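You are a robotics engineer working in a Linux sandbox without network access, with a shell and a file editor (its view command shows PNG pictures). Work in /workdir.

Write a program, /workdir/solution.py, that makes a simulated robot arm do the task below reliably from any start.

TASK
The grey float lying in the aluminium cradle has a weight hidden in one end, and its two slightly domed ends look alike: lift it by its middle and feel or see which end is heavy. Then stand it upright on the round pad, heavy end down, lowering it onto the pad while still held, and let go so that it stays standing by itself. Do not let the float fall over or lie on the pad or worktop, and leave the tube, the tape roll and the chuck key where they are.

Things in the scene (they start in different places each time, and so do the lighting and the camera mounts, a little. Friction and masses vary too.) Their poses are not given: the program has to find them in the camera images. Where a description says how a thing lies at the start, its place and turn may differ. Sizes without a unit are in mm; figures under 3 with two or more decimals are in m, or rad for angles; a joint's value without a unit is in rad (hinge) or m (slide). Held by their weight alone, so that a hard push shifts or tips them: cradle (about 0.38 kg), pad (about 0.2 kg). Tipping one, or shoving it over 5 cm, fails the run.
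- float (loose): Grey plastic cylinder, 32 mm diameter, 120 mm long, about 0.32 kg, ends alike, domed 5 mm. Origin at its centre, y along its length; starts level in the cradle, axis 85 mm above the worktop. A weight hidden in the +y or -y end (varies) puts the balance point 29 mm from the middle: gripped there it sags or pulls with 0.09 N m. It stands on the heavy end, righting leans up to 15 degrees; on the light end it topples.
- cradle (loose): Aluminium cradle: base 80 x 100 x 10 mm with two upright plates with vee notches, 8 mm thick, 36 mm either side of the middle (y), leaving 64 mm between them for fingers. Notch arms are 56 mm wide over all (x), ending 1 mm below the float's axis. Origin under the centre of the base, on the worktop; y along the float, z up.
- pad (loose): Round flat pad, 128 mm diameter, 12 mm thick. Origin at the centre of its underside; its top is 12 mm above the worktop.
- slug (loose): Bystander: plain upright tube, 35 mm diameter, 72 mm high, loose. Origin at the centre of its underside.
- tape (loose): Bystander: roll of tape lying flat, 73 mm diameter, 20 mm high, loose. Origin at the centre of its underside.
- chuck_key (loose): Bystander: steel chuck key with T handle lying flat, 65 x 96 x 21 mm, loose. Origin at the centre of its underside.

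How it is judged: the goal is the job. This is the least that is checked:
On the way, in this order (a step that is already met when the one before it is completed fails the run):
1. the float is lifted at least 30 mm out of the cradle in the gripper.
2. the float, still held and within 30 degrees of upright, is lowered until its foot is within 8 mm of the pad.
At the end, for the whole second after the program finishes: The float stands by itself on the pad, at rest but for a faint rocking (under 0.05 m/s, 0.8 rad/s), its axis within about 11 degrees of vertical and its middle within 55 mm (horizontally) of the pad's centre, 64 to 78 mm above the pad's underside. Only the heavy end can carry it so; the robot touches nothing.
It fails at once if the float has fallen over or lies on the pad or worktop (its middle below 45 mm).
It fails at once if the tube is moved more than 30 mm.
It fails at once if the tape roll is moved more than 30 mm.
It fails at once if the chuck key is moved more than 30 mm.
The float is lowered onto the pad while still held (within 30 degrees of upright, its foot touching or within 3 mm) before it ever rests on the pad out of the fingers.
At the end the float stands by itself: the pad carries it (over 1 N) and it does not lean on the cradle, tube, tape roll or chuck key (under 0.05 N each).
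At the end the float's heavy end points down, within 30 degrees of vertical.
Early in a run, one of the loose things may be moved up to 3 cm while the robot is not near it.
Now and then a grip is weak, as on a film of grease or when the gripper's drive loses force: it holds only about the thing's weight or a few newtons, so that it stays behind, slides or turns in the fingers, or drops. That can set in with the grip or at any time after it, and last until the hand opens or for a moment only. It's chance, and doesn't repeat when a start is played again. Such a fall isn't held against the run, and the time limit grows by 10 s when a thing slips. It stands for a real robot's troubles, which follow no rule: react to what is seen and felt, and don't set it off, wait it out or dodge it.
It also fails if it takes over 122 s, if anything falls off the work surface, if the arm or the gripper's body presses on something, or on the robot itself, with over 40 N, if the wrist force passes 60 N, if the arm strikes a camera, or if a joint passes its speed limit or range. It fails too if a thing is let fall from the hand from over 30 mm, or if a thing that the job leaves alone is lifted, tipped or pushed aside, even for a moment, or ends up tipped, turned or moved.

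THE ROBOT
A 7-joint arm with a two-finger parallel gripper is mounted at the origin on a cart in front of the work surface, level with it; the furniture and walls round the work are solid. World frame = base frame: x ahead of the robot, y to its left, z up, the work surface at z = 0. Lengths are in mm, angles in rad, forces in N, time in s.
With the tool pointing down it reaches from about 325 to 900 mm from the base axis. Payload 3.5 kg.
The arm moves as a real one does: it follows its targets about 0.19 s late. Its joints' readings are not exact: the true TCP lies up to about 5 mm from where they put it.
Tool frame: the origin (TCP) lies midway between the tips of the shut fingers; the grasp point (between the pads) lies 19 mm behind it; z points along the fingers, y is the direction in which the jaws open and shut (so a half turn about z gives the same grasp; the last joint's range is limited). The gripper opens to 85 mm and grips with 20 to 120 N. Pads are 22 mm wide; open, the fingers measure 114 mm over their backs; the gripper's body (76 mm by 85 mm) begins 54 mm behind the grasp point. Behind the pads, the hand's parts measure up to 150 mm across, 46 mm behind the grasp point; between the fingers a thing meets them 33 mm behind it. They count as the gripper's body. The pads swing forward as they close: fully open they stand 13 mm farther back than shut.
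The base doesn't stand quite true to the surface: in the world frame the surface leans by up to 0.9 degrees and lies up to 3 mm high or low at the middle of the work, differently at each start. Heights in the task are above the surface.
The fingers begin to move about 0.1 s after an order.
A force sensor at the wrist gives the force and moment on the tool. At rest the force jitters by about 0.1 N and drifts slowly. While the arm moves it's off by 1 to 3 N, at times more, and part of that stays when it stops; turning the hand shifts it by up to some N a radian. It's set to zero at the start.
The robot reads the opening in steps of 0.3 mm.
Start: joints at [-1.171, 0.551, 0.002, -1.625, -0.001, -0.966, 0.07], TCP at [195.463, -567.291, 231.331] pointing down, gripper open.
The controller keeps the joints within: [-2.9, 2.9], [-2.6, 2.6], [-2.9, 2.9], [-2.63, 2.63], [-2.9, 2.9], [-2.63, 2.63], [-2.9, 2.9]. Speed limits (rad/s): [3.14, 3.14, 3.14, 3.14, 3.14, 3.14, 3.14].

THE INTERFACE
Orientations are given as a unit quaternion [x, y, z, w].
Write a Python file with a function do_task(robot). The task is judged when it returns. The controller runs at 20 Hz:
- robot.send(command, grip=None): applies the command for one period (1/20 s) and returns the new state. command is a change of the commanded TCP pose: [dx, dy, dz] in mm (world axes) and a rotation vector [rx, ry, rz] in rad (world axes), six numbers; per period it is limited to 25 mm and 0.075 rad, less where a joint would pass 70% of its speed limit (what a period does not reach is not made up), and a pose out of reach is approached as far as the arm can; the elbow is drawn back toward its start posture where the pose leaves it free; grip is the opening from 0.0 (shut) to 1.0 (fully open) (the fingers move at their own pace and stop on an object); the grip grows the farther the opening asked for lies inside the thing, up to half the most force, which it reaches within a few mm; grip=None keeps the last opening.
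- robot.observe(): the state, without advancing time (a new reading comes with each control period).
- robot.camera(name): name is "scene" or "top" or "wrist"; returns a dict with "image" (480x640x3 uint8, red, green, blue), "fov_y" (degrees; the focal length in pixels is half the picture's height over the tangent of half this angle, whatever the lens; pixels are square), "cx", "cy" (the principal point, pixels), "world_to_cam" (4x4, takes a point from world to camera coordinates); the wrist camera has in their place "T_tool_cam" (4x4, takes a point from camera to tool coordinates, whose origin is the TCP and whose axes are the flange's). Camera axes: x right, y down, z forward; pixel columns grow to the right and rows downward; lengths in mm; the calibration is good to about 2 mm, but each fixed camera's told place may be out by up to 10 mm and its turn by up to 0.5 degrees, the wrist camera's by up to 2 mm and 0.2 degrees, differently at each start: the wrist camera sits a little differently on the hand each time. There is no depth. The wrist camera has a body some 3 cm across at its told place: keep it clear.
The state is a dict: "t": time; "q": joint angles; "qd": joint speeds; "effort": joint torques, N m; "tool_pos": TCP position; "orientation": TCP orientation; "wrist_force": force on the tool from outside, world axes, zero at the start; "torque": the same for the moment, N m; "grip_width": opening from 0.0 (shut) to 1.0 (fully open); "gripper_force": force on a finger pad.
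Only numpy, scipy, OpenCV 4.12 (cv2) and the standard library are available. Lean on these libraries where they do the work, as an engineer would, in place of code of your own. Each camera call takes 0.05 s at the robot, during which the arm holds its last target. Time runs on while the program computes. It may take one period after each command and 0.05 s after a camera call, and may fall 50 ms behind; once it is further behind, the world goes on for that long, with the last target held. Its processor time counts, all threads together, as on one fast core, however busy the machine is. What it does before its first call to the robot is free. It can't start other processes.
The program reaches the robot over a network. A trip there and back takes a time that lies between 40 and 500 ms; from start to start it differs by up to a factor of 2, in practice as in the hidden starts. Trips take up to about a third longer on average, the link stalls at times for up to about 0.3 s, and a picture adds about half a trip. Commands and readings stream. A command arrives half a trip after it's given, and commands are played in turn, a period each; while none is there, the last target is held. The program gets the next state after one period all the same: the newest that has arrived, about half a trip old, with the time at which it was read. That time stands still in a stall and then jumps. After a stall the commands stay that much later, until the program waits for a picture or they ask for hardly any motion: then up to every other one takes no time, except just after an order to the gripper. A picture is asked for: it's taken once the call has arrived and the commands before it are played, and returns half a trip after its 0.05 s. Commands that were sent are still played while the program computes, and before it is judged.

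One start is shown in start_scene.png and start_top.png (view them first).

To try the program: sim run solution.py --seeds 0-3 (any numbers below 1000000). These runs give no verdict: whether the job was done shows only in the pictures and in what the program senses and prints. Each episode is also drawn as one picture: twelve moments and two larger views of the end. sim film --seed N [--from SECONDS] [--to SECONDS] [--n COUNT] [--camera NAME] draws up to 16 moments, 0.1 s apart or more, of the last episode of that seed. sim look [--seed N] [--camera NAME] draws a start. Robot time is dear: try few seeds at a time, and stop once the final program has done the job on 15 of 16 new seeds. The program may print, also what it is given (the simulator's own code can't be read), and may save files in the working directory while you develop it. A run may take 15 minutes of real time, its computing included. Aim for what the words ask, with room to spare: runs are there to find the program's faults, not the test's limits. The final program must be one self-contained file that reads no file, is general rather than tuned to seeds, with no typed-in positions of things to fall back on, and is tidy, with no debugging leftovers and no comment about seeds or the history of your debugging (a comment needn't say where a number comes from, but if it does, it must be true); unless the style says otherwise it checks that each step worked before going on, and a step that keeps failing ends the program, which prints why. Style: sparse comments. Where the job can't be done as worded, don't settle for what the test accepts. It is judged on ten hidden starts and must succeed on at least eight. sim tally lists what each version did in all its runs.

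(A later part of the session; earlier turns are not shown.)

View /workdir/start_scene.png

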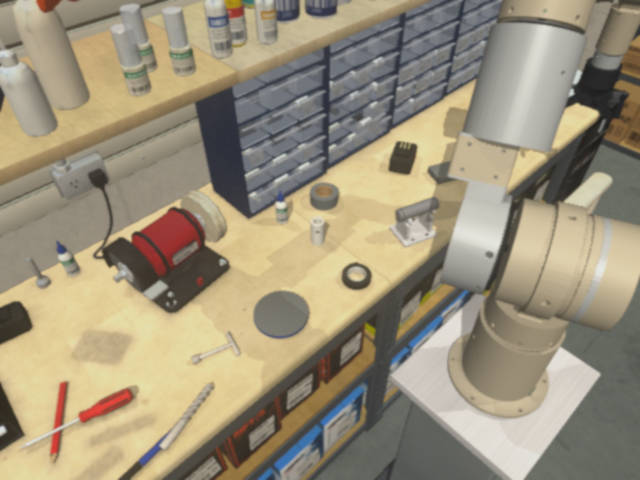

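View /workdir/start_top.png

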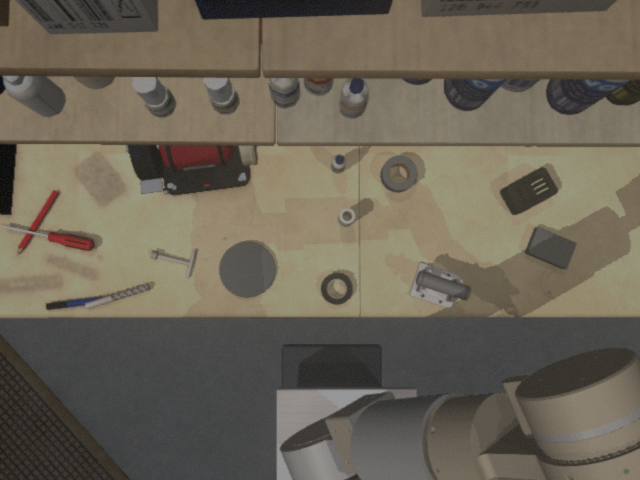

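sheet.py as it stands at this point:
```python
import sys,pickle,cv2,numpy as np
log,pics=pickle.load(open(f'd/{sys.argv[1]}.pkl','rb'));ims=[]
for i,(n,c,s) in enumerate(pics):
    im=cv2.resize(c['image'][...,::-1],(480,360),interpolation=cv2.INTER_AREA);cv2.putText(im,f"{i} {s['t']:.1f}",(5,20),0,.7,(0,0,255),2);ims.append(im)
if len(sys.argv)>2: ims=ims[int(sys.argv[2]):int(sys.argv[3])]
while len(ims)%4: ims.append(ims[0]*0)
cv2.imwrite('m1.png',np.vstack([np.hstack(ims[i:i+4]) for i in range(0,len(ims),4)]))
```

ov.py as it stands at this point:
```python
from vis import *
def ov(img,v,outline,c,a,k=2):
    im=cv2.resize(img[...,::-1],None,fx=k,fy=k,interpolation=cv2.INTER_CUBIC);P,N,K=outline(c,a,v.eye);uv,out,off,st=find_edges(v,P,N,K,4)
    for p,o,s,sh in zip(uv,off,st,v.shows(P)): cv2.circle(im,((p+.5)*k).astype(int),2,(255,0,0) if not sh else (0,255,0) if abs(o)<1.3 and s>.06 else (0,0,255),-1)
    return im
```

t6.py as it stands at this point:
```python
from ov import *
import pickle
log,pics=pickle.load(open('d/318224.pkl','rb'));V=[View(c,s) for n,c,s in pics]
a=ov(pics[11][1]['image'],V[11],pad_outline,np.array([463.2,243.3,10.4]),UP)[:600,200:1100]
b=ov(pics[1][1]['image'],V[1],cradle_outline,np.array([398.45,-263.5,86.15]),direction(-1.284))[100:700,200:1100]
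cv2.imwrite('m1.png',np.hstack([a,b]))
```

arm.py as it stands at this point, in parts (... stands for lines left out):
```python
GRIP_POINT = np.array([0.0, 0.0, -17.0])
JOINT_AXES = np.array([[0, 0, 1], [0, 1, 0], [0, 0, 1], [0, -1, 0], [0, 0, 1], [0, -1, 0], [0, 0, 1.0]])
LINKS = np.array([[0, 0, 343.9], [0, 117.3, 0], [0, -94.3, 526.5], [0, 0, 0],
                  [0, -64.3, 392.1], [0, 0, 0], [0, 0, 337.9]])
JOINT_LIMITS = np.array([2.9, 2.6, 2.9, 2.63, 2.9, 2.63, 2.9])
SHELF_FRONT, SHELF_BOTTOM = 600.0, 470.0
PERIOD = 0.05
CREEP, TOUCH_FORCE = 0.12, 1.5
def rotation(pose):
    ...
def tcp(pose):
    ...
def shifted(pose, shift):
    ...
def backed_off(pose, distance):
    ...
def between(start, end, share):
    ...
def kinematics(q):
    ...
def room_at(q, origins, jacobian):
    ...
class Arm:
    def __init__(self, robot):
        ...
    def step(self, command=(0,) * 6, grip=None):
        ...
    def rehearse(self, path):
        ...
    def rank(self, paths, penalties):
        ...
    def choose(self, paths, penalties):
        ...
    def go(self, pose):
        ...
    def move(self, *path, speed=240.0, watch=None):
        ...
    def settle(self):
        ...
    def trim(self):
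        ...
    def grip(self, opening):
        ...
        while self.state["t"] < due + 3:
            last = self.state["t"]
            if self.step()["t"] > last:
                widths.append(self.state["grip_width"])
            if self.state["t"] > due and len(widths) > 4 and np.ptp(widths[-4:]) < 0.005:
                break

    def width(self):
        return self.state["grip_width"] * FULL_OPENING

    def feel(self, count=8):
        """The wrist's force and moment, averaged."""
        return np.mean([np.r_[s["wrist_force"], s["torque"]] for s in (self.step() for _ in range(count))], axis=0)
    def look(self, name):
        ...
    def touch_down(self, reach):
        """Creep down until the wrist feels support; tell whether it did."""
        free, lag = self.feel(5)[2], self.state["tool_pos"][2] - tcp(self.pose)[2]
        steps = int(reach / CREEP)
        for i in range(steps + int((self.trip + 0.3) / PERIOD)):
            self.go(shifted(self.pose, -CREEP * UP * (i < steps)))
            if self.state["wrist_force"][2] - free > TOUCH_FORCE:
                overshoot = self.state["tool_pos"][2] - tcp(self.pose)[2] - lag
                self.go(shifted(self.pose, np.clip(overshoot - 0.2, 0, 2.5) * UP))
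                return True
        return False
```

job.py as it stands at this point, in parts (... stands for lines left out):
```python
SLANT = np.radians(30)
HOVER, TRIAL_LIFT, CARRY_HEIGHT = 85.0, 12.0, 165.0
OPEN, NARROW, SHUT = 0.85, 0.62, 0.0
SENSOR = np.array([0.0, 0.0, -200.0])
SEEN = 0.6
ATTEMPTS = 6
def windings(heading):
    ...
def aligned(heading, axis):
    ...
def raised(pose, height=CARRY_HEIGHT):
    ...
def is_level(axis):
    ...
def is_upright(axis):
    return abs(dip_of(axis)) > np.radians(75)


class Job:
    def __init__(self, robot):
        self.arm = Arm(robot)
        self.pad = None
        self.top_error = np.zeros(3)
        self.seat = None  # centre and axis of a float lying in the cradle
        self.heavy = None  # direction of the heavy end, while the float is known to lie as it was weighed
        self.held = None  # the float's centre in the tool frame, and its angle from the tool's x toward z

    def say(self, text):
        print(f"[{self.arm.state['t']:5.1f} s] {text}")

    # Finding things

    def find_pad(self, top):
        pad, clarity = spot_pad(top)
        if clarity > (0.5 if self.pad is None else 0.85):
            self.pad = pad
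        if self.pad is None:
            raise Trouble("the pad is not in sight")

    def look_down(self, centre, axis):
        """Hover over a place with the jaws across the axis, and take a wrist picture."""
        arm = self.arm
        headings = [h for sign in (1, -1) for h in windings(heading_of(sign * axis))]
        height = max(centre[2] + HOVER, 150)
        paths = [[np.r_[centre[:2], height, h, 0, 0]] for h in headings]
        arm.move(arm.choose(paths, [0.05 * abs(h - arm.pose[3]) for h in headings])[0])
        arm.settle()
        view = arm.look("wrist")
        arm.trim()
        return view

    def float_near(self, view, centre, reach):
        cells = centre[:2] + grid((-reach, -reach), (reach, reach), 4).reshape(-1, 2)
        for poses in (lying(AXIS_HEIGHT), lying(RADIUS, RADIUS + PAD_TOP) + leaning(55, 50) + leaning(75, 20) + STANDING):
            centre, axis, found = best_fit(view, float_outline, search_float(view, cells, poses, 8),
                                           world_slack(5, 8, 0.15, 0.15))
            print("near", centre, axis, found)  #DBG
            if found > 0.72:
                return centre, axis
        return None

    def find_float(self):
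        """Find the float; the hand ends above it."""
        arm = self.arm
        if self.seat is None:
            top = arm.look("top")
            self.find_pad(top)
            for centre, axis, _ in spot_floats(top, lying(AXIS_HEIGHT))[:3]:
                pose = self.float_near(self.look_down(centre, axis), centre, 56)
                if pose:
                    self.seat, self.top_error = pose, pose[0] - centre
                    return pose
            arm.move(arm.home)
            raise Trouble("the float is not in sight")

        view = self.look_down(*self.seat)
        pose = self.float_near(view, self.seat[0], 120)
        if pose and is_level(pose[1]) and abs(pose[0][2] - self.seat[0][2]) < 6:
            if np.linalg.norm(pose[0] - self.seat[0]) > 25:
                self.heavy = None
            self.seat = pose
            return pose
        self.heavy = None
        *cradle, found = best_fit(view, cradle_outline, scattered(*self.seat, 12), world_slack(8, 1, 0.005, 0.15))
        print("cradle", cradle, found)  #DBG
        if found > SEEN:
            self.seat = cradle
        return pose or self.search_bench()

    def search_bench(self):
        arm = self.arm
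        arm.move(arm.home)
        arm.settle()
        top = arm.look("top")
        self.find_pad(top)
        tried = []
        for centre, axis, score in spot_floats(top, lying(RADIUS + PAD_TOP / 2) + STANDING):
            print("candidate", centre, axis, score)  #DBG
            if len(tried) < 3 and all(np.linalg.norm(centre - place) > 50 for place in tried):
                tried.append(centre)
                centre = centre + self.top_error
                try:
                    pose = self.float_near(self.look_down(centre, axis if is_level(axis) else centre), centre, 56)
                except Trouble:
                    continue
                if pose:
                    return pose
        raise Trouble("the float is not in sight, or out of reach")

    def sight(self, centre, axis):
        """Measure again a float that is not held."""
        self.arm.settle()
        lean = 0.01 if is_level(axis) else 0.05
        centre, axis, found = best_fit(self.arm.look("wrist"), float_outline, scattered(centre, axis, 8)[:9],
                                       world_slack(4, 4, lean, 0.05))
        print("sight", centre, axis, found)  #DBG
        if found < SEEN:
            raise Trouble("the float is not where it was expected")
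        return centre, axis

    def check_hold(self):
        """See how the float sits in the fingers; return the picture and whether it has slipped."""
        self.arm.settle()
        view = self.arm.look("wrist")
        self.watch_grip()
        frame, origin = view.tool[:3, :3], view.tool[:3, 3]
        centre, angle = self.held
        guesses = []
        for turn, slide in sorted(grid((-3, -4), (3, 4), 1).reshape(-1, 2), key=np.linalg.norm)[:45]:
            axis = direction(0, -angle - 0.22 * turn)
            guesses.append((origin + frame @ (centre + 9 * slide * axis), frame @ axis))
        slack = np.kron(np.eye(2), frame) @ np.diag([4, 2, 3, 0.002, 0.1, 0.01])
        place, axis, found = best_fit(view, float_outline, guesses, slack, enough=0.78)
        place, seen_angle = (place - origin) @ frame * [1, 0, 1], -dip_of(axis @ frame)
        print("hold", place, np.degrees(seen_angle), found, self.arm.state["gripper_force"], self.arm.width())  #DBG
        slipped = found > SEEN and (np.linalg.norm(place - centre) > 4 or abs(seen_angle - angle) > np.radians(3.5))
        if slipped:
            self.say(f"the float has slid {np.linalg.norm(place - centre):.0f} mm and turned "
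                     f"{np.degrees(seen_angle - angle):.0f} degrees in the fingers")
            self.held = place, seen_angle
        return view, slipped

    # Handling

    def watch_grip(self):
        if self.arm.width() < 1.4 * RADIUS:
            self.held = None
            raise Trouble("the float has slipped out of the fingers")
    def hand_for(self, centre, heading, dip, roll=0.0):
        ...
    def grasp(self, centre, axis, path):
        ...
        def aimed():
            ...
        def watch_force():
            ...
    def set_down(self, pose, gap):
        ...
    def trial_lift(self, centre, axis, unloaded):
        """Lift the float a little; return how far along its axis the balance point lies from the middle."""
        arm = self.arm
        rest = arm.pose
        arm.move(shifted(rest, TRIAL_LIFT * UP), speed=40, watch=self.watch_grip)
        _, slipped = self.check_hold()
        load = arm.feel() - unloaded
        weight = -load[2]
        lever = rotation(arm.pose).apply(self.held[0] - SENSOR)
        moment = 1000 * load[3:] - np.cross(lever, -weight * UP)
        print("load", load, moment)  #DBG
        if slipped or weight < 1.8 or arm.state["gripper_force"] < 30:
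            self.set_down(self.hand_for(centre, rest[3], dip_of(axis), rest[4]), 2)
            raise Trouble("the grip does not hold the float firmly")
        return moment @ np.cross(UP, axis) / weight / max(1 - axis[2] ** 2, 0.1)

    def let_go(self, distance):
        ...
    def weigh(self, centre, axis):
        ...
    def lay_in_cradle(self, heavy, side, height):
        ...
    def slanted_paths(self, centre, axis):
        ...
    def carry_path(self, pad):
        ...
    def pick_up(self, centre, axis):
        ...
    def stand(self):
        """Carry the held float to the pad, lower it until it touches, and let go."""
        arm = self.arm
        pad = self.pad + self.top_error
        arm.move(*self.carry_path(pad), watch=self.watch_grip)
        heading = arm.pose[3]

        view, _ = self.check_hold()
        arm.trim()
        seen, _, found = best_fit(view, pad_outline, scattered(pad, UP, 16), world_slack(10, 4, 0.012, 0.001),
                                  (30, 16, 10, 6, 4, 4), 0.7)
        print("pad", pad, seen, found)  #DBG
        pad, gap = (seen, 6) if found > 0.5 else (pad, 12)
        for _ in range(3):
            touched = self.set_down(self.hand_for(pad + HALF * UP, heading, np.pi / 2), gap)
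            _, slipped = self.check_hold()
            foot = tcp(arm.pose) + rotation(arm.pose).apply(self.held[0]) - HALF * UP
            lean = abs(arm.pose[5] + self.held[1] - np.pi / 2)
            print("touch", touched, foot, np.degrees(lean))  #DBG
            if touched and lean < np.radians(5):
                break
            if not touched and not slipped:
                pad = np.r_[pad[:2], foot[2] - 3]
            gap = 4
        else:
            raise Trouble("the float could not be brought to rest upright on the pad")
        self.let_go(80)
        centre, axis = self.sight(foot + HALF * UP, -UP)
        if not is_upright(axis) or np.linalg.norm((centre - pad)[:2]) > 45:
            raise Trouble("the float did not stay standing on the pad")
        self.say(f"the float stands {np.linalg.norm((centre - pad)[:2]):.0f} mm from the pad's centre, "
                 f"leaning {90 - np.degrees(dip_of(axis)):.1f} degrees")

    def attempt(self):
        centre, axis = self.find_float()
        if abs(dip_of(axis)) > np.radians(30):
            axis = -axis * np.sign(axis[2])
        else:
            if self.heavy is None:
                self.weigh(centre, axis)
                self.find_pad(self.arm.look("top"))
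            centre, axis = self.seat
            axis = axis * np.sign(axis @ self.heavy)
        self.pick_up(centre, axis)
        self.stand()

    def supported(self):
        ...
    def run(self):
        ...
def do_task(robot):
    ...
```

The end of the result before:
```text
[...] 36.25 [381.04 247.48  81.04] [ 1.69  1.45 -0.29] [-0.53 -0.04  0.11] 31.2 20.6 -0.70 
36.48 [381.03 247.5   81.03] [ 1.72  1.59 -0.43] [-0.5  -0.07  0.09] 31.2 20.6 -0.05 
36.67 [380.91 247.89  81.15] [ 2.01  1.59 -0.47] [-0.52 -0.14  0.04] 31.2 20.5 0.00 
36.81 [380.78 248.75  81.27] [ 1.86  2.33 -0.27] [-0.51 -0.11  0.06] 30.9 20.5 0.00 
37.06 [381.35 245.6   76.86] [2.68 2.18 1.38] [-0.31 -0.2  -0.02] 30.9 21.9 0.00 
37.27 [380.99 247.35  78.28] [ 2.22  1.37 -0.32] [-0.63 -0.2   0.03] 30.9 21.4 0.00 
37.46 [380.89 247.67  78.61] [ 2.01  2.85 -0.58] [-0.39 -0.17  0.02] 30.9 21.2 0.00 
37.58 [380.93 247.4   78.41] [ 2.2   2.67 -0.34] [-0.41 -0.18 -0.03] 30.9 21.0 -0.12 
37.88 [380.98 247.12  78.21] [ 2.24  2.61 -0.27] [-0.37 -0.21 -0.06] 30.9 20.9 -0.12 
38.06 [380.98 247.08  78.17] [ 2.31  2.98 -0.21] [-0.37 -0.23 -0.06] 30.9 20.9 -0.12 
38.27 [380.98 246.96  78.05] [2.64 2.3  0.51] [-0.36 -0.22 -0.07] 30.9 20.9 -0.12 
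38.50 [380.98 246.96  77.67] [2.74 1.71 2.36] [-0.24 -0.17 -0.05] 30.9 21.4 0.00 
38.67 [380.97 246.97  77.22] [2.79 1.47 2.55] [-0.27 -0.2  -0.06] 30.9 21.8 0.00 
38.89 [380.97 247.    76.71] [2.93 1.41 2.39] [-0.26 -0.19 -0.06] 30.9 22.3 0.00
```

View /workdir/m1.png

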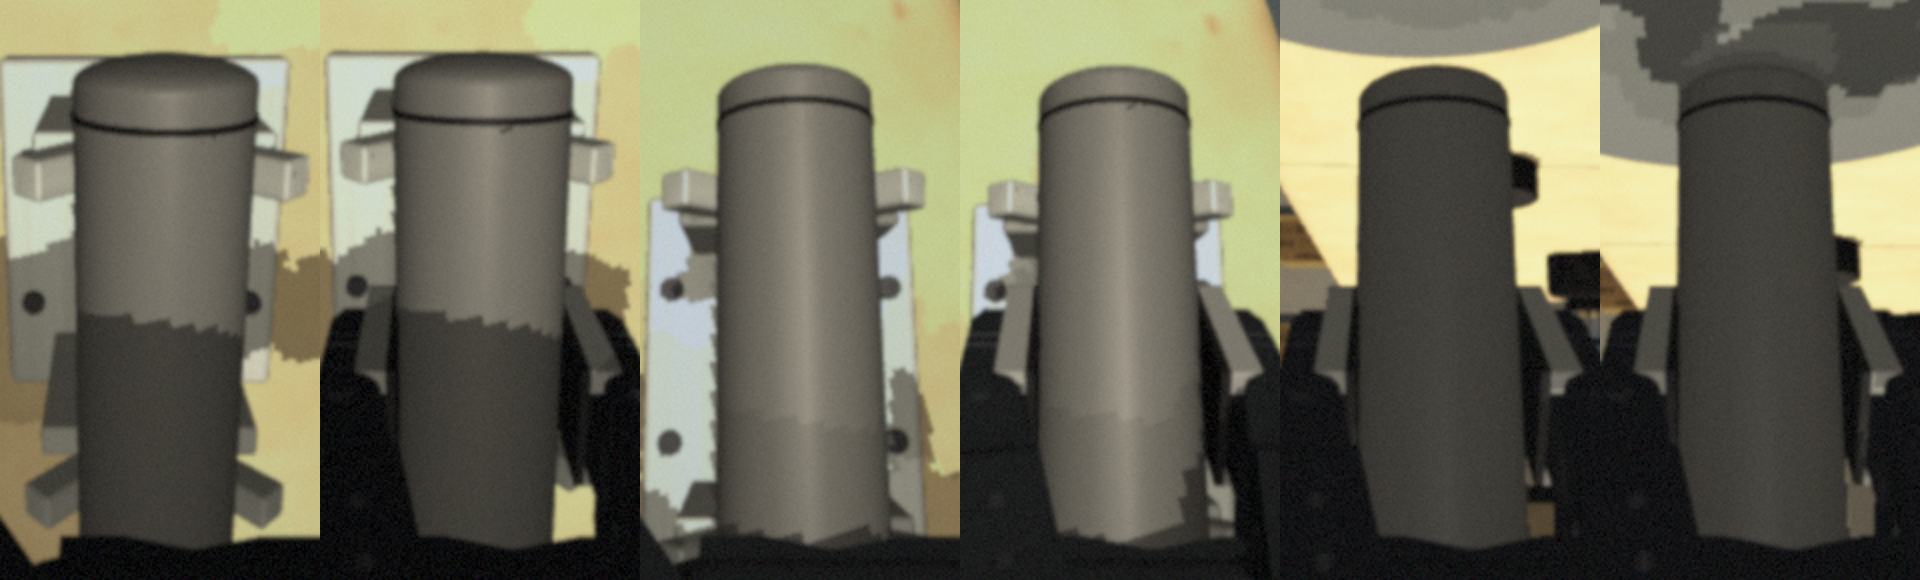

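```bash
cd /workdir; python3 - <<'E'
s=open('arm.py').read()
s=s.replace("np.clip(overshoot - 0.2, 0, 2.5)","np.clip(overshoot + 0.3, 0, 3)")
s=s.replace("    def width(self):",'''    def loosen(self):
        """Part the fingers slowly, and only a little, so that what they hold gets no kick."""
        width = self.width()
        for opening in np.r_[np.linspace(width - 4, width + 6, 30), np.full(14, width + 6)]:
            self.step(grip=opening / FULL_OPENING)

    def width(self):''')
open('arm.py','w').write(s)
s=open('job.py').read()
s=s.replace('''    def check_hold(self):
        """See how the float sits in the fingers; return the picture and whether it has slipped."""''','''    def check_hold(self, tolerance=3.0):
        """See how the float sits in the fingers; return the picture and the slip (mm, at the float's end)."""''')
a=s.index("        slipped = found > SEEN");b=s.index("    # Handling")
s=s[:a]+'''        slip = max(np.linalg.norm(place - centre), HALF * abs(seen_angle - angle))
        if found < SEEN or slip < tolerance:
            return view, 0.0
        self.say(f"the float has moved {slip:.0f} mm in the fingers")
        self.held = place, seen_angle
        return view, slip

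'''+s[b:]
s=s.replace("        _, slipped = self.check_hold()\n        load","        _, slip = self.check_hold()\n        load").replace("if slipped or weight < 1.8 or","if slip > 9 or weight < 2 or")
a=s.index("        for _ in range(3):\n            touched");b=s.index("    def attempt")
s=s[:a]+'''        for _ in range(3):
            touched = self.set_down(self.hand_for(pad + HALF * UP, heading, np.pi / 2), gap)
            _, slip = self.check_hold(tolerance=7)
            centre = tcp(arm.pose) + rotation(arm.pose).apply(self.held[0])
            lean = abs(arm.pose[5] + self.held[1] - np.pi / 2)
            print("touch", touched, centre, np.degrees(lean), arm.state["wrist_force"])  #DBG
            if touched and lean < np.radians(5):
                break
            if not touched and not slip:
                pad = pad - 2 * gap * UP
            gap = 4
        else:
            raise Trouble("the float could not be brought to rest upright on the pad")
        arm.loosen()
        self.let_go(80)
        self.watch_standing(centre, pad)

    def watch_standing(self, centre, pad):
        """Look at the float until its rocking has died down."""
        track = []
        while len(track) < 12 and (len(track) < 3 or np.ptp(track[-3:], axis=0).max() > 3):
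            seen, axis = self.sight(centre, -UP)
            track.append(seen)
        distance = np.linalg.norm((seen - pad)[:2])
        if not is_upright(axis) or distance > 45:
            raise Trouble("the float did not stay standing on the pad")
        self.say(f"the float stands on its heavy end, {distance:.0f} mm from the pad's centre")

'''+s[b:]
open('job.py','w').write(s)
E
cat > inject.py <<'E'


_stand = Job.stand
def _faulty(self, fired=[]):
    if fired: return _stand(self)
    fired.append(1); arm = self.arm; step = arm.step; y0 = arm.pose[1]; y1 = self.pad[1]; n = [0]
    share = SHARES[int(abs(self.pad[0] + self.pad[1] / 2)) % len(SHARES)]
    def hacked(command=(0,) * 6, grip=None):
        if n[0] or (arm.pose[1] - y0) / (y1 - y0) > share:
            n[0] += 1
            if n[0] == 1: grip = 0.41; print("INJECT", share, arm.state["t"], arm.pose)
            if n[0] == 14: grip = 0.0
        return step(command, grip)
    arm.step = hacked
    return _stand(self)
Job.stand = _faulty
E
(cat vis.py arm.py job.py; echo "SHARES=[0.3,0.7]"; cat inject.py hook.py) > inj.py; sim run inj.py --seeds 3,6 || sim run inj.py --seeds 6
```

```text
seed 3: ran (123.04 s, 13.81 s of it while the program computed)
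  peaks (forces smoothed over 0.04 s; joint_speed as a share of its limit): {'wrist_N': 17.94, 'joint_speed': 0.44}
  printed:
    rooms [0.522 0.635] 1
    near [ 408.163 -234.109   77.419] [ 0.031  0.999 -0.011] 0.9671322699539122
    rooms [0.506 0.571] 1
    sight [ 407.708 -234.296   78.573] [-0.029 -1.     0.007] 0.9635257977162426
    sight [ 407.587 -234.383   79.321] [-0.03  -1.     0.003] 0.9514054938842341
    held (array([ -0.031,  -0.   , -16.53 ]), np.float64(-0.0031645367198809703))
    rooms [0.091 0.462 0.496 0.359 0.016] 2
    rooms [-0.237  0.13   0.43   0.175 -0.143] 2
    hold [  0.002  -0.    -16.741] 0.3931359537421179 0.982607368881035 59.46650683879852 30.0983606557377
    load [ 0.054  0.099 -3.438  0.105 -0.011  0.006] [104.707 -10.879   5.68 ]
    [ 15.9 s] the balance point lies +31 mm from the middle
    rooms [0.091 0.462 0.496 0.359 0.016] 2
    sight [ 408.612 -234.218   78.616] [-0.034 -0.999 -0.   ] 0.8548504142651103
    sight [ 407.576 -234.856   79.363] [-0.034 -0.999 -0.001] 0.9701425001453319
    held (array([  0.288,   0.   , -16.325]), np.float64(0.5286407357384193))
    hold [  0.163  -0.    -16.279] 31.03363446811866 0.9682458365518543 59.459309577941895 30.377049180327862
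    load [ 0.005 -0.037 -3.424  0.418 -0.021  0.   ] [100.708 -10.52    0.145]
    offset 29.4971427622773
    rooms [-0.154  0.36  -0.065  0.355  0.053  0.353  0.167  0.343] 3
    INJECT 0.3 35.9833 [ 406.858 -109.964  165.      -0.236    0.       0.   ]
    [ 37.6 s] the float has slipped out of the fingers
    rooms [0.39  0.372] 1
    near [ 320.881 -209.205   74.327] [0.011 1.    0.002] 0.41785544701867244
    near [ 432.608 -196.8     26.393] [ 0.987 -0.018  0.162] 0.2763853991962833
    cradle [array([ 409.841, -233.217,   77.731]), array([-0.031, -1.   ,  0.003])] 0.7905694150420949
    candidate [ 617.865 -419.467   71.979] [-0.015  0.007 -1.   ] 3.443468602001852
    rooms [-0.583 -0.583 -0.583] 0
    candidate [662.284  11.54   60.062] [-0.012 -0.002 -1.   ] 3.375582230423005
    rooms [-0.583 -0.583 -0.583] 0
    candidate [ 585.866 -437.66    72.058] [-0.038 -0.008 -0.999] 3.1585414856863663
    candidate [ 617.54  -421.437   21.794] [-0.473  0.881  0.006] 3.09773372274569
    rooms [-0.583 -0.583] 0
    candidate [299.118 -20.679  60.069] [-0.001 -0.001 -1.   ] 3.0593777583739117
    candidate [ 585.218 -438.462   21.553] [-0.468  0.883  0.006] 3.0262080831269156
    candidate [622.989 374.56   59.91 ] [ 0.015 -0.003 -1.   ] 2.9207253578644115
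    candidate [635.838 413.792  21.975] [ 0.133  0.991 -0.   ] 2.909914613982709
    candidate [ 602.462 -428.827   22.173] [-0.772  0.636 -0.001] 2.852467463640307
    candidate [645.307  14.794  71.962] [ 0.016  0.    -1.   ] 2.8334853511926323
    candidate [666.327 447.493  71.84 ] [ 0.008 -0.003 -1.   ] 2.815493001828407
    candidate [634.5   228.225  72.142] [-0.002 -0.003 -1.   ] 2.7661946697010844
    candidate [630.691 396.81   59.941] [ 0.019 -0.015 -1.   ] 2.7232541889735553
    candidate [411.098 -43.958  72.029] [-0.024 -0.014 -1.   ] 2.6152514042259147
    candidate [599.892 391.881  72.031] [ 0.025 -0.012 -1.   ] 2.487919863200928
    candidate [402.486  -9.88   71.993] [ 0.001 -0.019 -1.   ] 2.4857845306396484
    [ 49.9 s] the float is not in sight, or out of reach
    rooms [0.639 0.518] 0
    near [ 328.816 -225.112   81.876] [0.092 0.969 0.231] 0.3779644730092272
    near [ 416.047 -244.501   64.762] [ 0.264  0.496 -0.827] 0.33407655239053047
    cradle [array([ 410.72 , -232.939,   78.061]), array([-0.031, -1.   ,  0.002])] 0.7654655446197431
    candidate [ 617.401 -418.847   72.028] [-0.02   0.013 -1.   ] 3.3892965757074935
    rooms [-0.583 -0.583 -0.583] 0
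    candidate [662.111  11.61   60.045] [-0.008 -0.003 -1.   ] 3.3803650078483116
    rooms [-0.583 -0.583 -0.583] 0
    candidate [ 588.216 -442.959   59.985] [-0.034 -0.011 -0.999] 3.2962534807391903
    candidate [299.75  -54.47   59.981] [-0.042  0.009 -0.999] 3.0614349432045245
    rooms [ 0.147  0.056 -0.098] 0
    near [279.69  -90.854  98.377] [0.968 0.235 0.091] 0.34081145827384396
    near [280.167  -8.487  61.342] [ 0.492 -0.292 -0.82 ] 0.3849001794597505
    candidate [633.728 225.739  72.07 ] [-0.007  0.02  -1.   ] 2.993799709048698
    candidate [630.573 350.716  22.11 ] [-0.104  0.995  0.001] 2.9920169169294715
    candidate [298.467 -23.699  60.143] [-0.015  0.013 -1.   ] 2.9797585236696698
    candidate [ 584.806 -437.703   21.653] [-0.471  0.882  0.005] 2.9773573703262883
    candidate [636.465 273.482  22.127] [-0.054  0.999  0.   ] 2.8873770726222494
    candidate [620.206 370.757  72.01 ] [ 0.013 -0.013 -1.   ] 2.8423411625855786
    candidate [645.391  14.78   71.962] [ 0.016  0.    -1.   ] 2.830836997615972
    candidate [ 601.575 -429.461   22.175] [-0.79   0.613 -0.001] 2.7627623962804977
    candidate [665.912 449.152  71.804] [ 0.007  0.008 -1.   ] 2.7420947771878534
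    candidate [630.852 399.617  59.964] [ 0.017 -0.008 -1.   ] 2.7093437325555265
    candidate [303.481 -69.677  71.992] [-0.044  0.012 -0.999] 2.5858717005564475
    candidate [402.299  -1.063  71.977] [ 0.011 -0.03  -0.999] 2.480001449584961
    [ 67.5 s] the float is not in sight, or out of reach
    rooms [0.225 0.219] 0
    near [ 328.697 -224.904   80.613] [0.101 0.961 0.258] 0.401147778542877
    near [ 402.558 -257.643   80.54 ] [-0.375  0.144 -0.916] 0.45643546458763845
    cradle [array([ 410.603, -232.424,   77.453]), array([-0.035, -0.999,  0.002])] 0.7654655446197431
    candidate [662.266  11.702  60.056] [-0.011 -0.004 -1.   ] 3.366262448165925
    rooms [-0.583 -0.583 -0.583] 0
    candidate [ 617.595 -419.135   72.016] [-0.018  0.009 -1.   ] 3.28807325381228
    rooms [-0.583 -0.583 -0.583] 0
    candidate [ 586.131 -438.001   72.05 ] [-0.033 -0.009 -0.999] 3.194032338589592
    candidate [299.758 -54.552  59.966] [-0.043  0.005 -0.999] 3.0903009306557934
    rooms [ 0.147  0.061 -0.099] 0
    near [275.44  -91.655  88.569] [0.963 0.232 0.139] 0.3107277331329327
    near [279.69  -90.801  58.76 ] [ 0.568 -0.067 -0.82 ] 0.31562138431599956
    candidate [299.096 -22.236  72.126] [-0.012  0.009 -1.   ] 3.0463432215549693
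    candidate [ 617.347 -420.705   21.769] [-0.461  0.887  0.005] 2.938399314880371
    candidate [629.513 224.951  72.022] [ 0.003  0.016 -1.   ] 2.8884521239530256
    candidate [630.765 348.776  22.219] [-0.112  0.994  0.002] 2.8813737216728432
    candidate [623.499 374.689  59.939] [ 0.016 -0.002 -1.   ] 2.8323402404785156
    candidate [645.363  14.754  71.962] [ 0.016 -0.001 -1.   ] 2.8279006343957573
    candidate [ 603.692 -427.265   22.243] [-0.778  0.628 -0.002] 2.736851767520619
    candidate [ 588.511 -435.155   21.866] [-0.308  0.951  0.004] 2.704837092331131
    candidate [639.76  413.662  21.963] [ 0.068  0.998 -0.001] 2.693634109149151
    candidate [666.143 447.626  71.85 ] [ 0.001 -0.005 -1.   ] 2.6845089900678625
    candidate [303.366 -72.076  71.999] [-0.044  0.014 -0.999] 2.5789521117113594
    candidate [402.981  -9.24   71.988] [ 0.003 -0.017 -1.   ] 2.494260311126709
    [ 84.6 s] the float is not in sight, or out of reach
    rooms [0.225 0.219] 0
    near [ 328.563 -224.34    79.291] [0.071 0.983 0.17 ] 0.37298806297903336
    near [ 432.36  -235.625   22.198] [0.028 0.996 0.079] 0.497468338163091
    cradle [array([ 410.678, -232.777,   77.528]), array([-0.033, -0.999,  0.001])] 0.7460835241445827
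    candidate [661.65   11.484  60.017] [-0.003 -0.    -1.   ] 3.41489872509214
    rooms [-0.583 -0.583 -0.583] 0
    candidate [ 617.66  -418.897   71.989] [-0.015  0.014 -1.   ] 3.3386844550075354
    rooms [-0.583 -0.583 -0.583] 0
    candidate [ 588.337 -442.746   59.984] [-0.028 -0.007 -1.   ] 3.3316226351144773
    candidate [300.445 -54.599  59.958] [-0.044  0.01  -0.999] 3.1512417921559197
    rooms [ 0.15   0.06  -0.099] 0
    near [279.706 -90.883  98.177] [0.973 0.232 0.013] 0.3187999275868818
    near [280.798 -90.912  54.401] [ 0.513 -0.077 -0.855] 0.3333333333333333
    candidate [ 584.931 -437.59    21.67 ] [-0.464  0.886  0.005] 3.091478643416315
    candidate [ 617.06  -420.02    21.939] [-0.466  0.885  0.005] 3.0476789071565396
    candidate [299.506 -21.744  72.059] [-0.    -0.007 -1.   ] 3.0327029313733966
    candidate [631.285 388.468  60.143] [ 0.012 -0.014 -1.   ] 2.889199479964356
    candidate [ 603.838 -427.047   22.199] [-0.78   0.626 -0.002] 2.884824865788986
    candidate [645.482  14.794  71.963] [ 0.016 -0.    -1.   ] 2.83442290208788
    candidate [ 582.94  -431.463   72.11 ] [-0.022 -0.009 -1.   ] 2.8217957564146383
    candidate [620.402 371.203  72.005] [ 0.011 -0.01  -1.   ] 2.8157256546618026
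    candidate [630.93  225.351  72.06 ] [-0.003  0.017 -1.   ] 2.794215592462685
    candidate [665.802 447.787  71.866] [ 0.014 -0.002 -1.   ] 2.6771525848096838
    candidate [597.874 395.102  72.034] [ 0.034 -0.009 -0.999] 2.45569097405675
    candidate [402.143  -0.145  71.981] [ 0.007 -0.018 -1.   ] 2.4238767623901367
    [101.9 s] the float is not in sight, or out of reach
    rooms [0.228 0.222] 0
    near [ 330.706 -333.379   89.155] [0.063 0.986 0.153] 0.4326570445821967
    near [ 411.87  -210.09    48.292] [-0.283  0.481 -0.83 ] 0.2721655269759087
    cradle [array([ 410.71 , -232.336,   77.659]), array([-0.033, -0.999,  0.   ])] 0.7654655446197431
    candidate [662.249  11.544  60.056] [-0.011 -0.002 -1.   ] 3.361546649823402
    rooms [-0.583 -0.583 -0.583] 0
    candidate [ 617.185 -418.302   72.189] [-0.021  0.015 -1.   ] 3.3588777467189295
    rooms [-0.583 -0.583 -0.583] 0
    candidate [ 588.28  -443.124   59.99 ] [-0.035 -0.011 -0.999] 3.1957109378116524
    candidate [300.554 -55.25   59.942] [-0.042  0.006 -0.999] 3.0965206831652576
    rooms [ 0.151  0.06  -0.099] 0
    near [279.603 -91.575  98.638] [ 0.972  0.23  -0.047] 0.2951513807659691
    near [276.649 -92.234  49.976] [ 0.606 -0.069 -0.792] 0.3212080372198105
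    candidate [ 619.884 -423.606   60.026] [-0.018  0.013 -1.   ] 3.078596737977906
    candidate [ 616.942 -420.231   21.977] [-0.469  0.883  0.005] 3.0395562349506755
    candidate [ 585.17  -438.186   21.63 ] [-0.466  0.885  0.006] 3.0211318665245255
    candidate [628.185 383.567  72.192] [ 0.013 -0.015 -1.   ] 2.9734885472291332
    candidate [299.352 -21.5    72.107] [-0.005  0.003 -1.   ] 2.903787509135468
    candidate [645.368  14.773  71.962] [ 0.016  0.    -1.   ] 2.8372022968408257
    candidate [627.299 220.664  71.965] [-0.006  0.039 -0.999] 2.8109038483697355
    candidate [631.33  399.802  59.972] [ 0.012 -0.008 -1.   ] 2.7696753709016977
    candidate [639.343 414.096  22.043] [0.056 0.998 0.   ] 2.742762109134673
    candidate [ 601.83  -429.428   22.126] [-0.775  0.632  0.   ] 2.7251485437597616
    candidate [662.562 449.827  71.801] [-0.003  0.006 -1.   ] 2.7113035041899325
    candidate [402.293   0.453  71.983] [ 0.002 -0.007 -1.   ] 2.4669032096862793
    [119.0 s] the float is not in sight, or out of reach
    [121.0 s] giving up after 6 attempts
    log 82508
seed 6: ran (90.46 s, 3.18 s of it while the program computed)
  peaks (forces smoothed over 0.04 s; joint_speed as a share of its limit): {'wrist_N': 11.46, 'joint_speed': 0.5}
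  printed:
    rooms [0.271 0.378] 1
    near [387.226 183.742  87.723] [0.034 0.999 0.01 ] 1.0
    rooms [0.411 0.472] 1
    sight [386.958 183.361  87.575] [-0.035 -0.999 -0.006] 1.0
    sight [386.962 182.978  88.144] [-0.035 -0.999 -0.003] 0.982607368881035
    held (array([  0.503,   0.   , -16.263]), np.float64(0.002815533002495068))
    rooms [ 0.144  0.482  0.327  0.124 -0.058] 2
    rooms [-0.295 -0.37   0.306  0.374 -0.014] 2
    hold [  0.2     0.    -16.039] 1.1446983804066881 1.0 59.45988714694977 30.0983606557377
    load [ 0.004  0.018 -3.298  0.1   -0.008  0.   ] [98.791 -7.792  0.363]
    [ 16.1 s] the balance point lies +30 mm from the middle
    rooms [ 0.144  0.511  0.327  0.124 -0.058] 2
    sight [386.653 183.528  86.811] [-0.032 -0.999 -0.005] 1.0
    sight [386.733 183.713  87.258] [-0.032 -0.999 -0.004] 1.0
    held (array([ -0.529,   0.   , -16.483]), np.float64(0.5252400580889811))
    hold [ -0.36    0.    -16.168] 30.525437931276468 1.0 59.41309332847595 30.0983606557377
    load [-0.232 -0.009 -3.362  0.402 -0.008 -0.003] [97.218  1.702 -3.084]
    offset 28.882361555004167
    rooms [0.163 0.002 0.343 0.343 0.343 0.343 0.343 0.343] 2
    INJECT 0.7 34.3583 [431.335 -86.657 165.     -1.58    0.      0.583]
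    [ 37.5 s] the float has slipped out of the fingers
    rooms [ 0.45  -0.427] 0
    near [282.665  91.964 103.12 ] [-0.847  0.528  0.064] 0.25
    near [365.447 222.381  50.928] [-0.609  0.311 -0.73 ] 0.45946829173634074
    cradle [array([385.995, 198.502,  85.564]), array([-0.035, -0.999, -0.004])] 0.875
    candidate [648.337  18.394  59.952] [-0.007 -0.012 -1.   ] 3.6227205491766634
    rooms [-0.583 -0.583 -0.583] 0
    candidate [ 429.534 -104.012   72.   ] [-0.007  0.018 -1.   ] 3.60226599883908
    rooms [ 0.482 -0.069 -0.073] 0
    near [ 407.256 -124.818   75.954] [0.798 0.48  0.366] 0.29361010975735174
    near [ 429.77  -107.645   64.188] [-0.037  0.128 -0.991] 1.0
    rooms [0.52  0.52  0.15  0.46  0.406 0.228] 0
    sight [ 431.243 -105.18    60.555] [-0.044  0.119 -0.992] 0.9813067629253163
    sight [ 430.9   -105.631   60.966] [-0.051  0.109 -0.993] 1.0
    held (array([  0.223,   0.   , -17.593]), np.float64(0.588996184693006))
    hold [ -0.363   0.    -16.122] 34.04712550413993 0.8660254037844386 57.27795481681824 30.934426229508194
    load [-0.007  0.128 -3.302 -0.465  0.26   0.007] [-13.611  -0.469   6.576]
    offset 4.557367155379494
    rooms [ 0.197 -0.041  0.541  0.301  0.544  0.504  0.544  0.48 ] 2
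    hold [  0.006   0.    -17.731] 34.85125468324123 0.9013878188659973 57.37067699432373 30.934426229508194
    pad [ 452.072 -205.248   14.552] [ 447.226 -204.864   12.421] 1.0
    hold [ -0.152   0.    -16.719] 35.19647264567885 0.7817359599705715 57.54929780960083 30.934426229508194
    touch True [ 447.226 -204.864   72.982] 0.0 [-0.02   0.25  -0.408]
    sight [ 451.768 -207.389   72.319] [-0.08   0.058 -0.995] 0.8819171036881969
    sight [ 451.688 -207.087   72.115] [-0.082  0.061 -0.995] 0.8819171036881969
    sight [ 452.146 -207.082   72.387] [-0.087  0.047 -0.995] 0.8606629658238704
    [ 88.8 s] the float stands on its heavy end, 5 mm from the pad's centre
    log 57227
seed 3 drawn, picture: /workdir/pics/film_11_3.png
seed 6 drawn, picture: /workdir/pics/film_11_6.png
2 run
```

```bash
cd /workdir; sim film --seed 3 --from 36 --to 40 --n 16 --camera top; python3 sheet.py 57227 8 24
```

View /workdir/pics/film_11_3.png

View /workdir/m1.png

```text
picture: /workdir/pics/part_4_3.png
```

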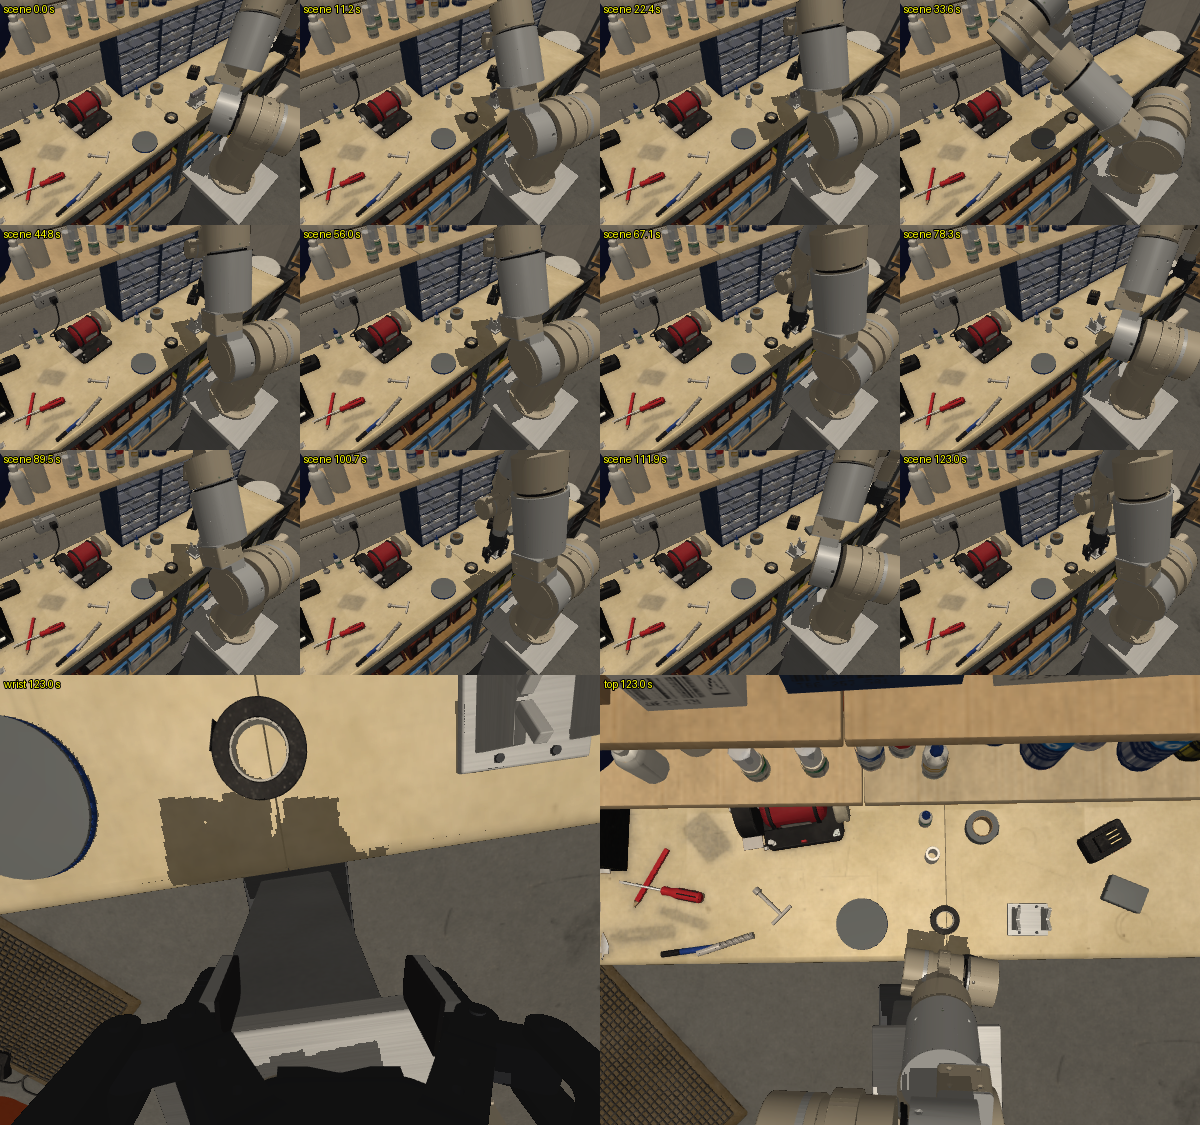

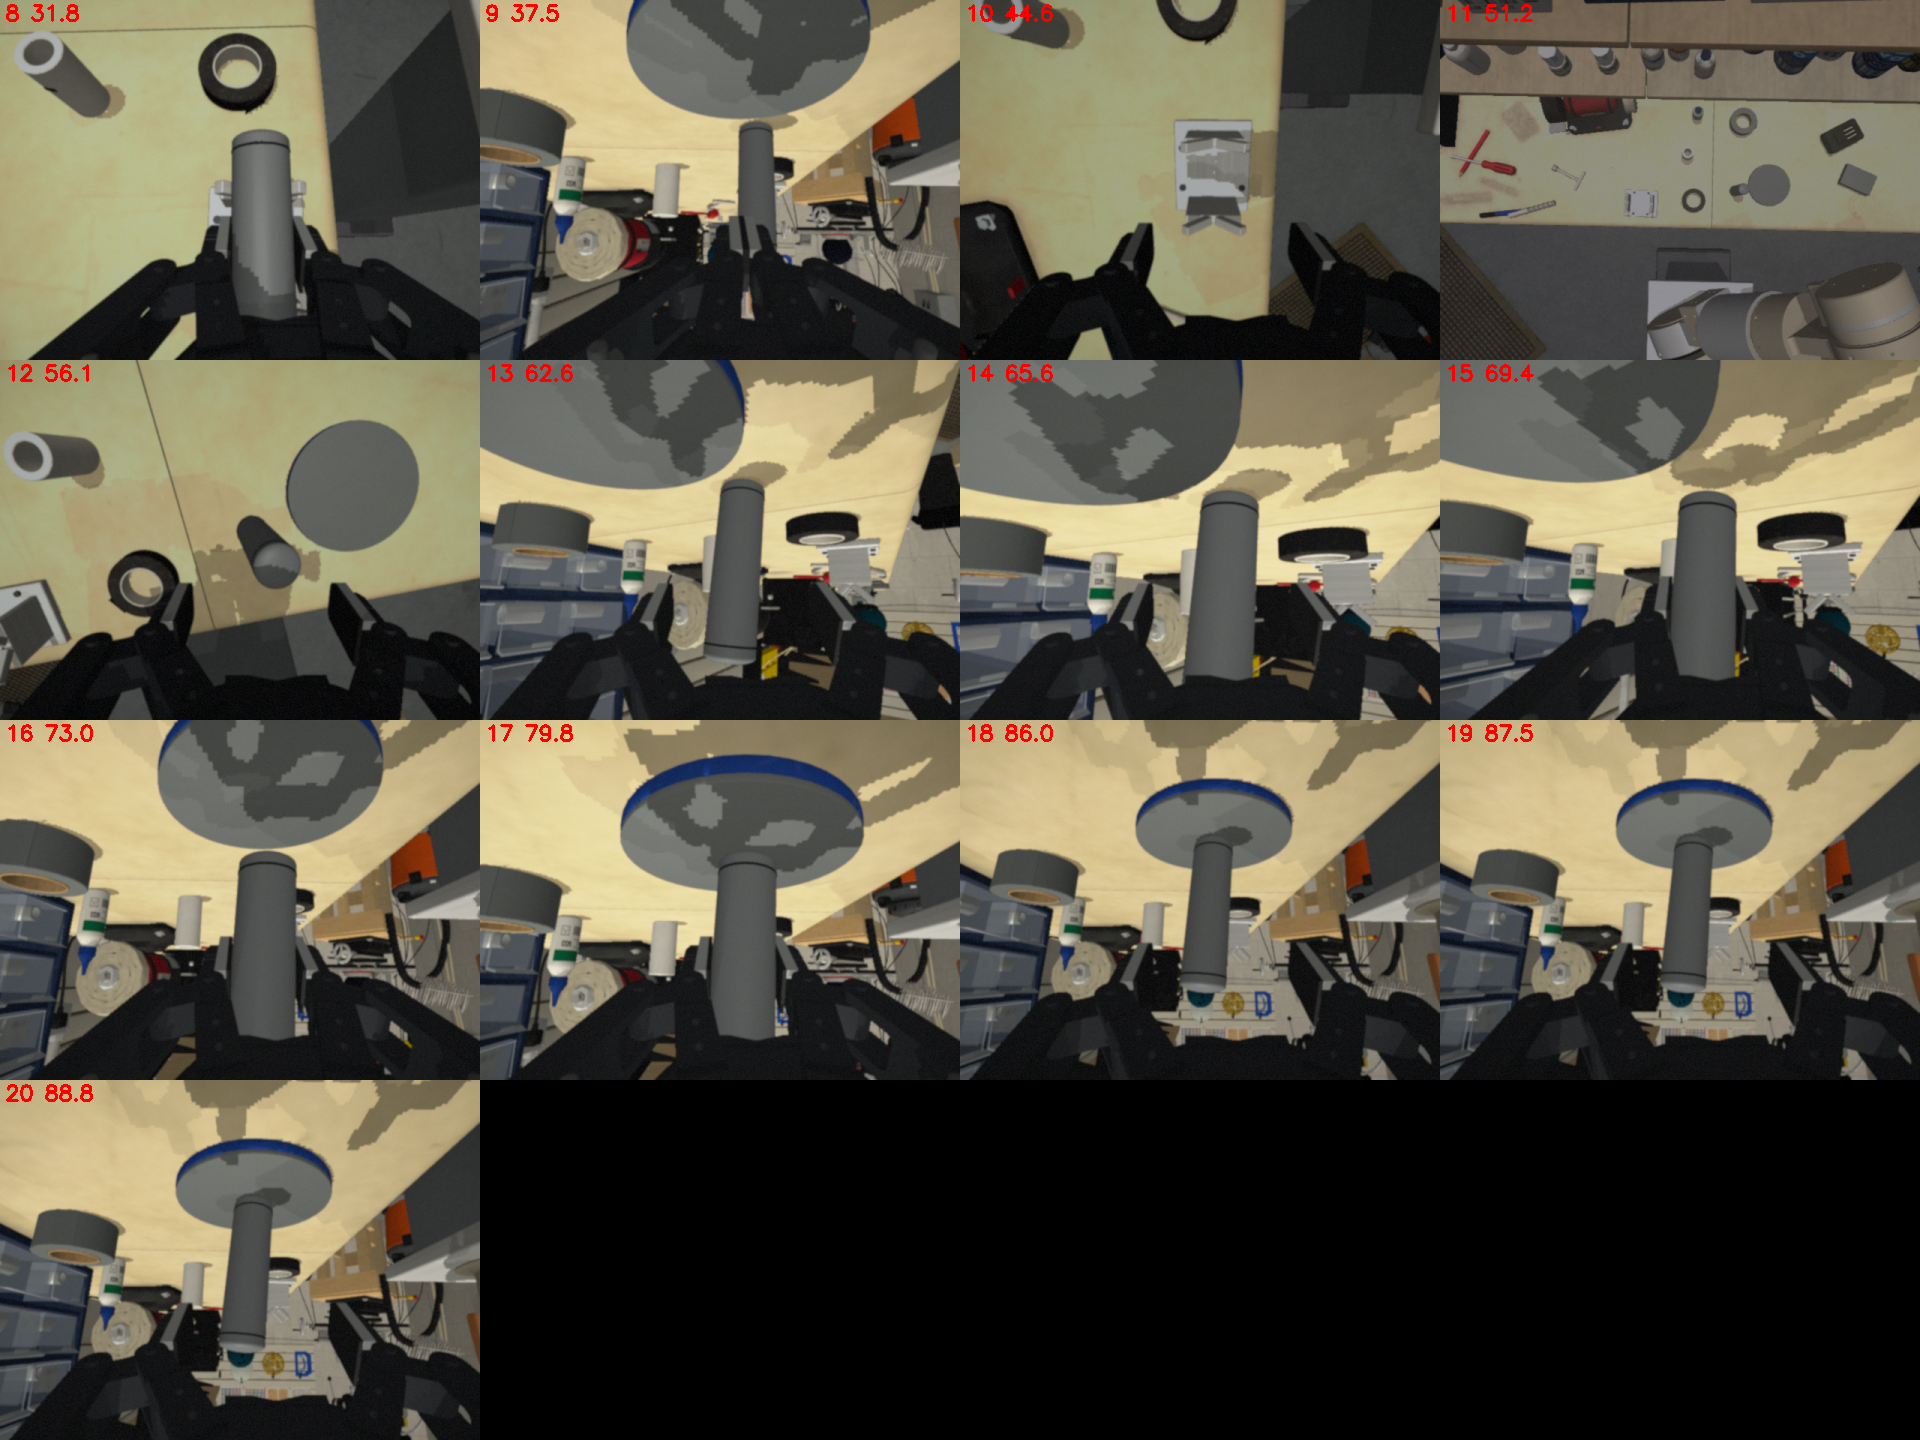

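```bash
cd /workdir; cat > t6.py <<'E'
from ov import *
import pickle
log,pics=pickle.load(open('d/57227.pkl','rb'));V=[View(c,s) for n,c,s in pics]
ax=np.array([-0.035, -0.999, -0.004])
a=ov(pics[10][1]['image'],V[10],cradle_outline,np.array([385.995, 198.502,  85.564]),ax)[200:800,400:1000]
b=ov(pics[10][1]['image'],V[10],cradle_outline,np.array([386.96, 183.3,  87.564]),ax)[200:800,400:1000]
c=ov(pics[1][1]['image'],V[1],cradle_outline,np.array([386.96, 183.3,  87.564]),ax)[100:700,400:1000]
d=np.hstack([cv2.resize(pics[k][1]['image'][220:320,220:320,::-1],(600,600)) for k in (0,5,11)])
cv2.imwrite('m1.png',np.vstack([np.hstack([a,b,c]),d]))
E
python3 t6.py
```

View /workdir/m1.png

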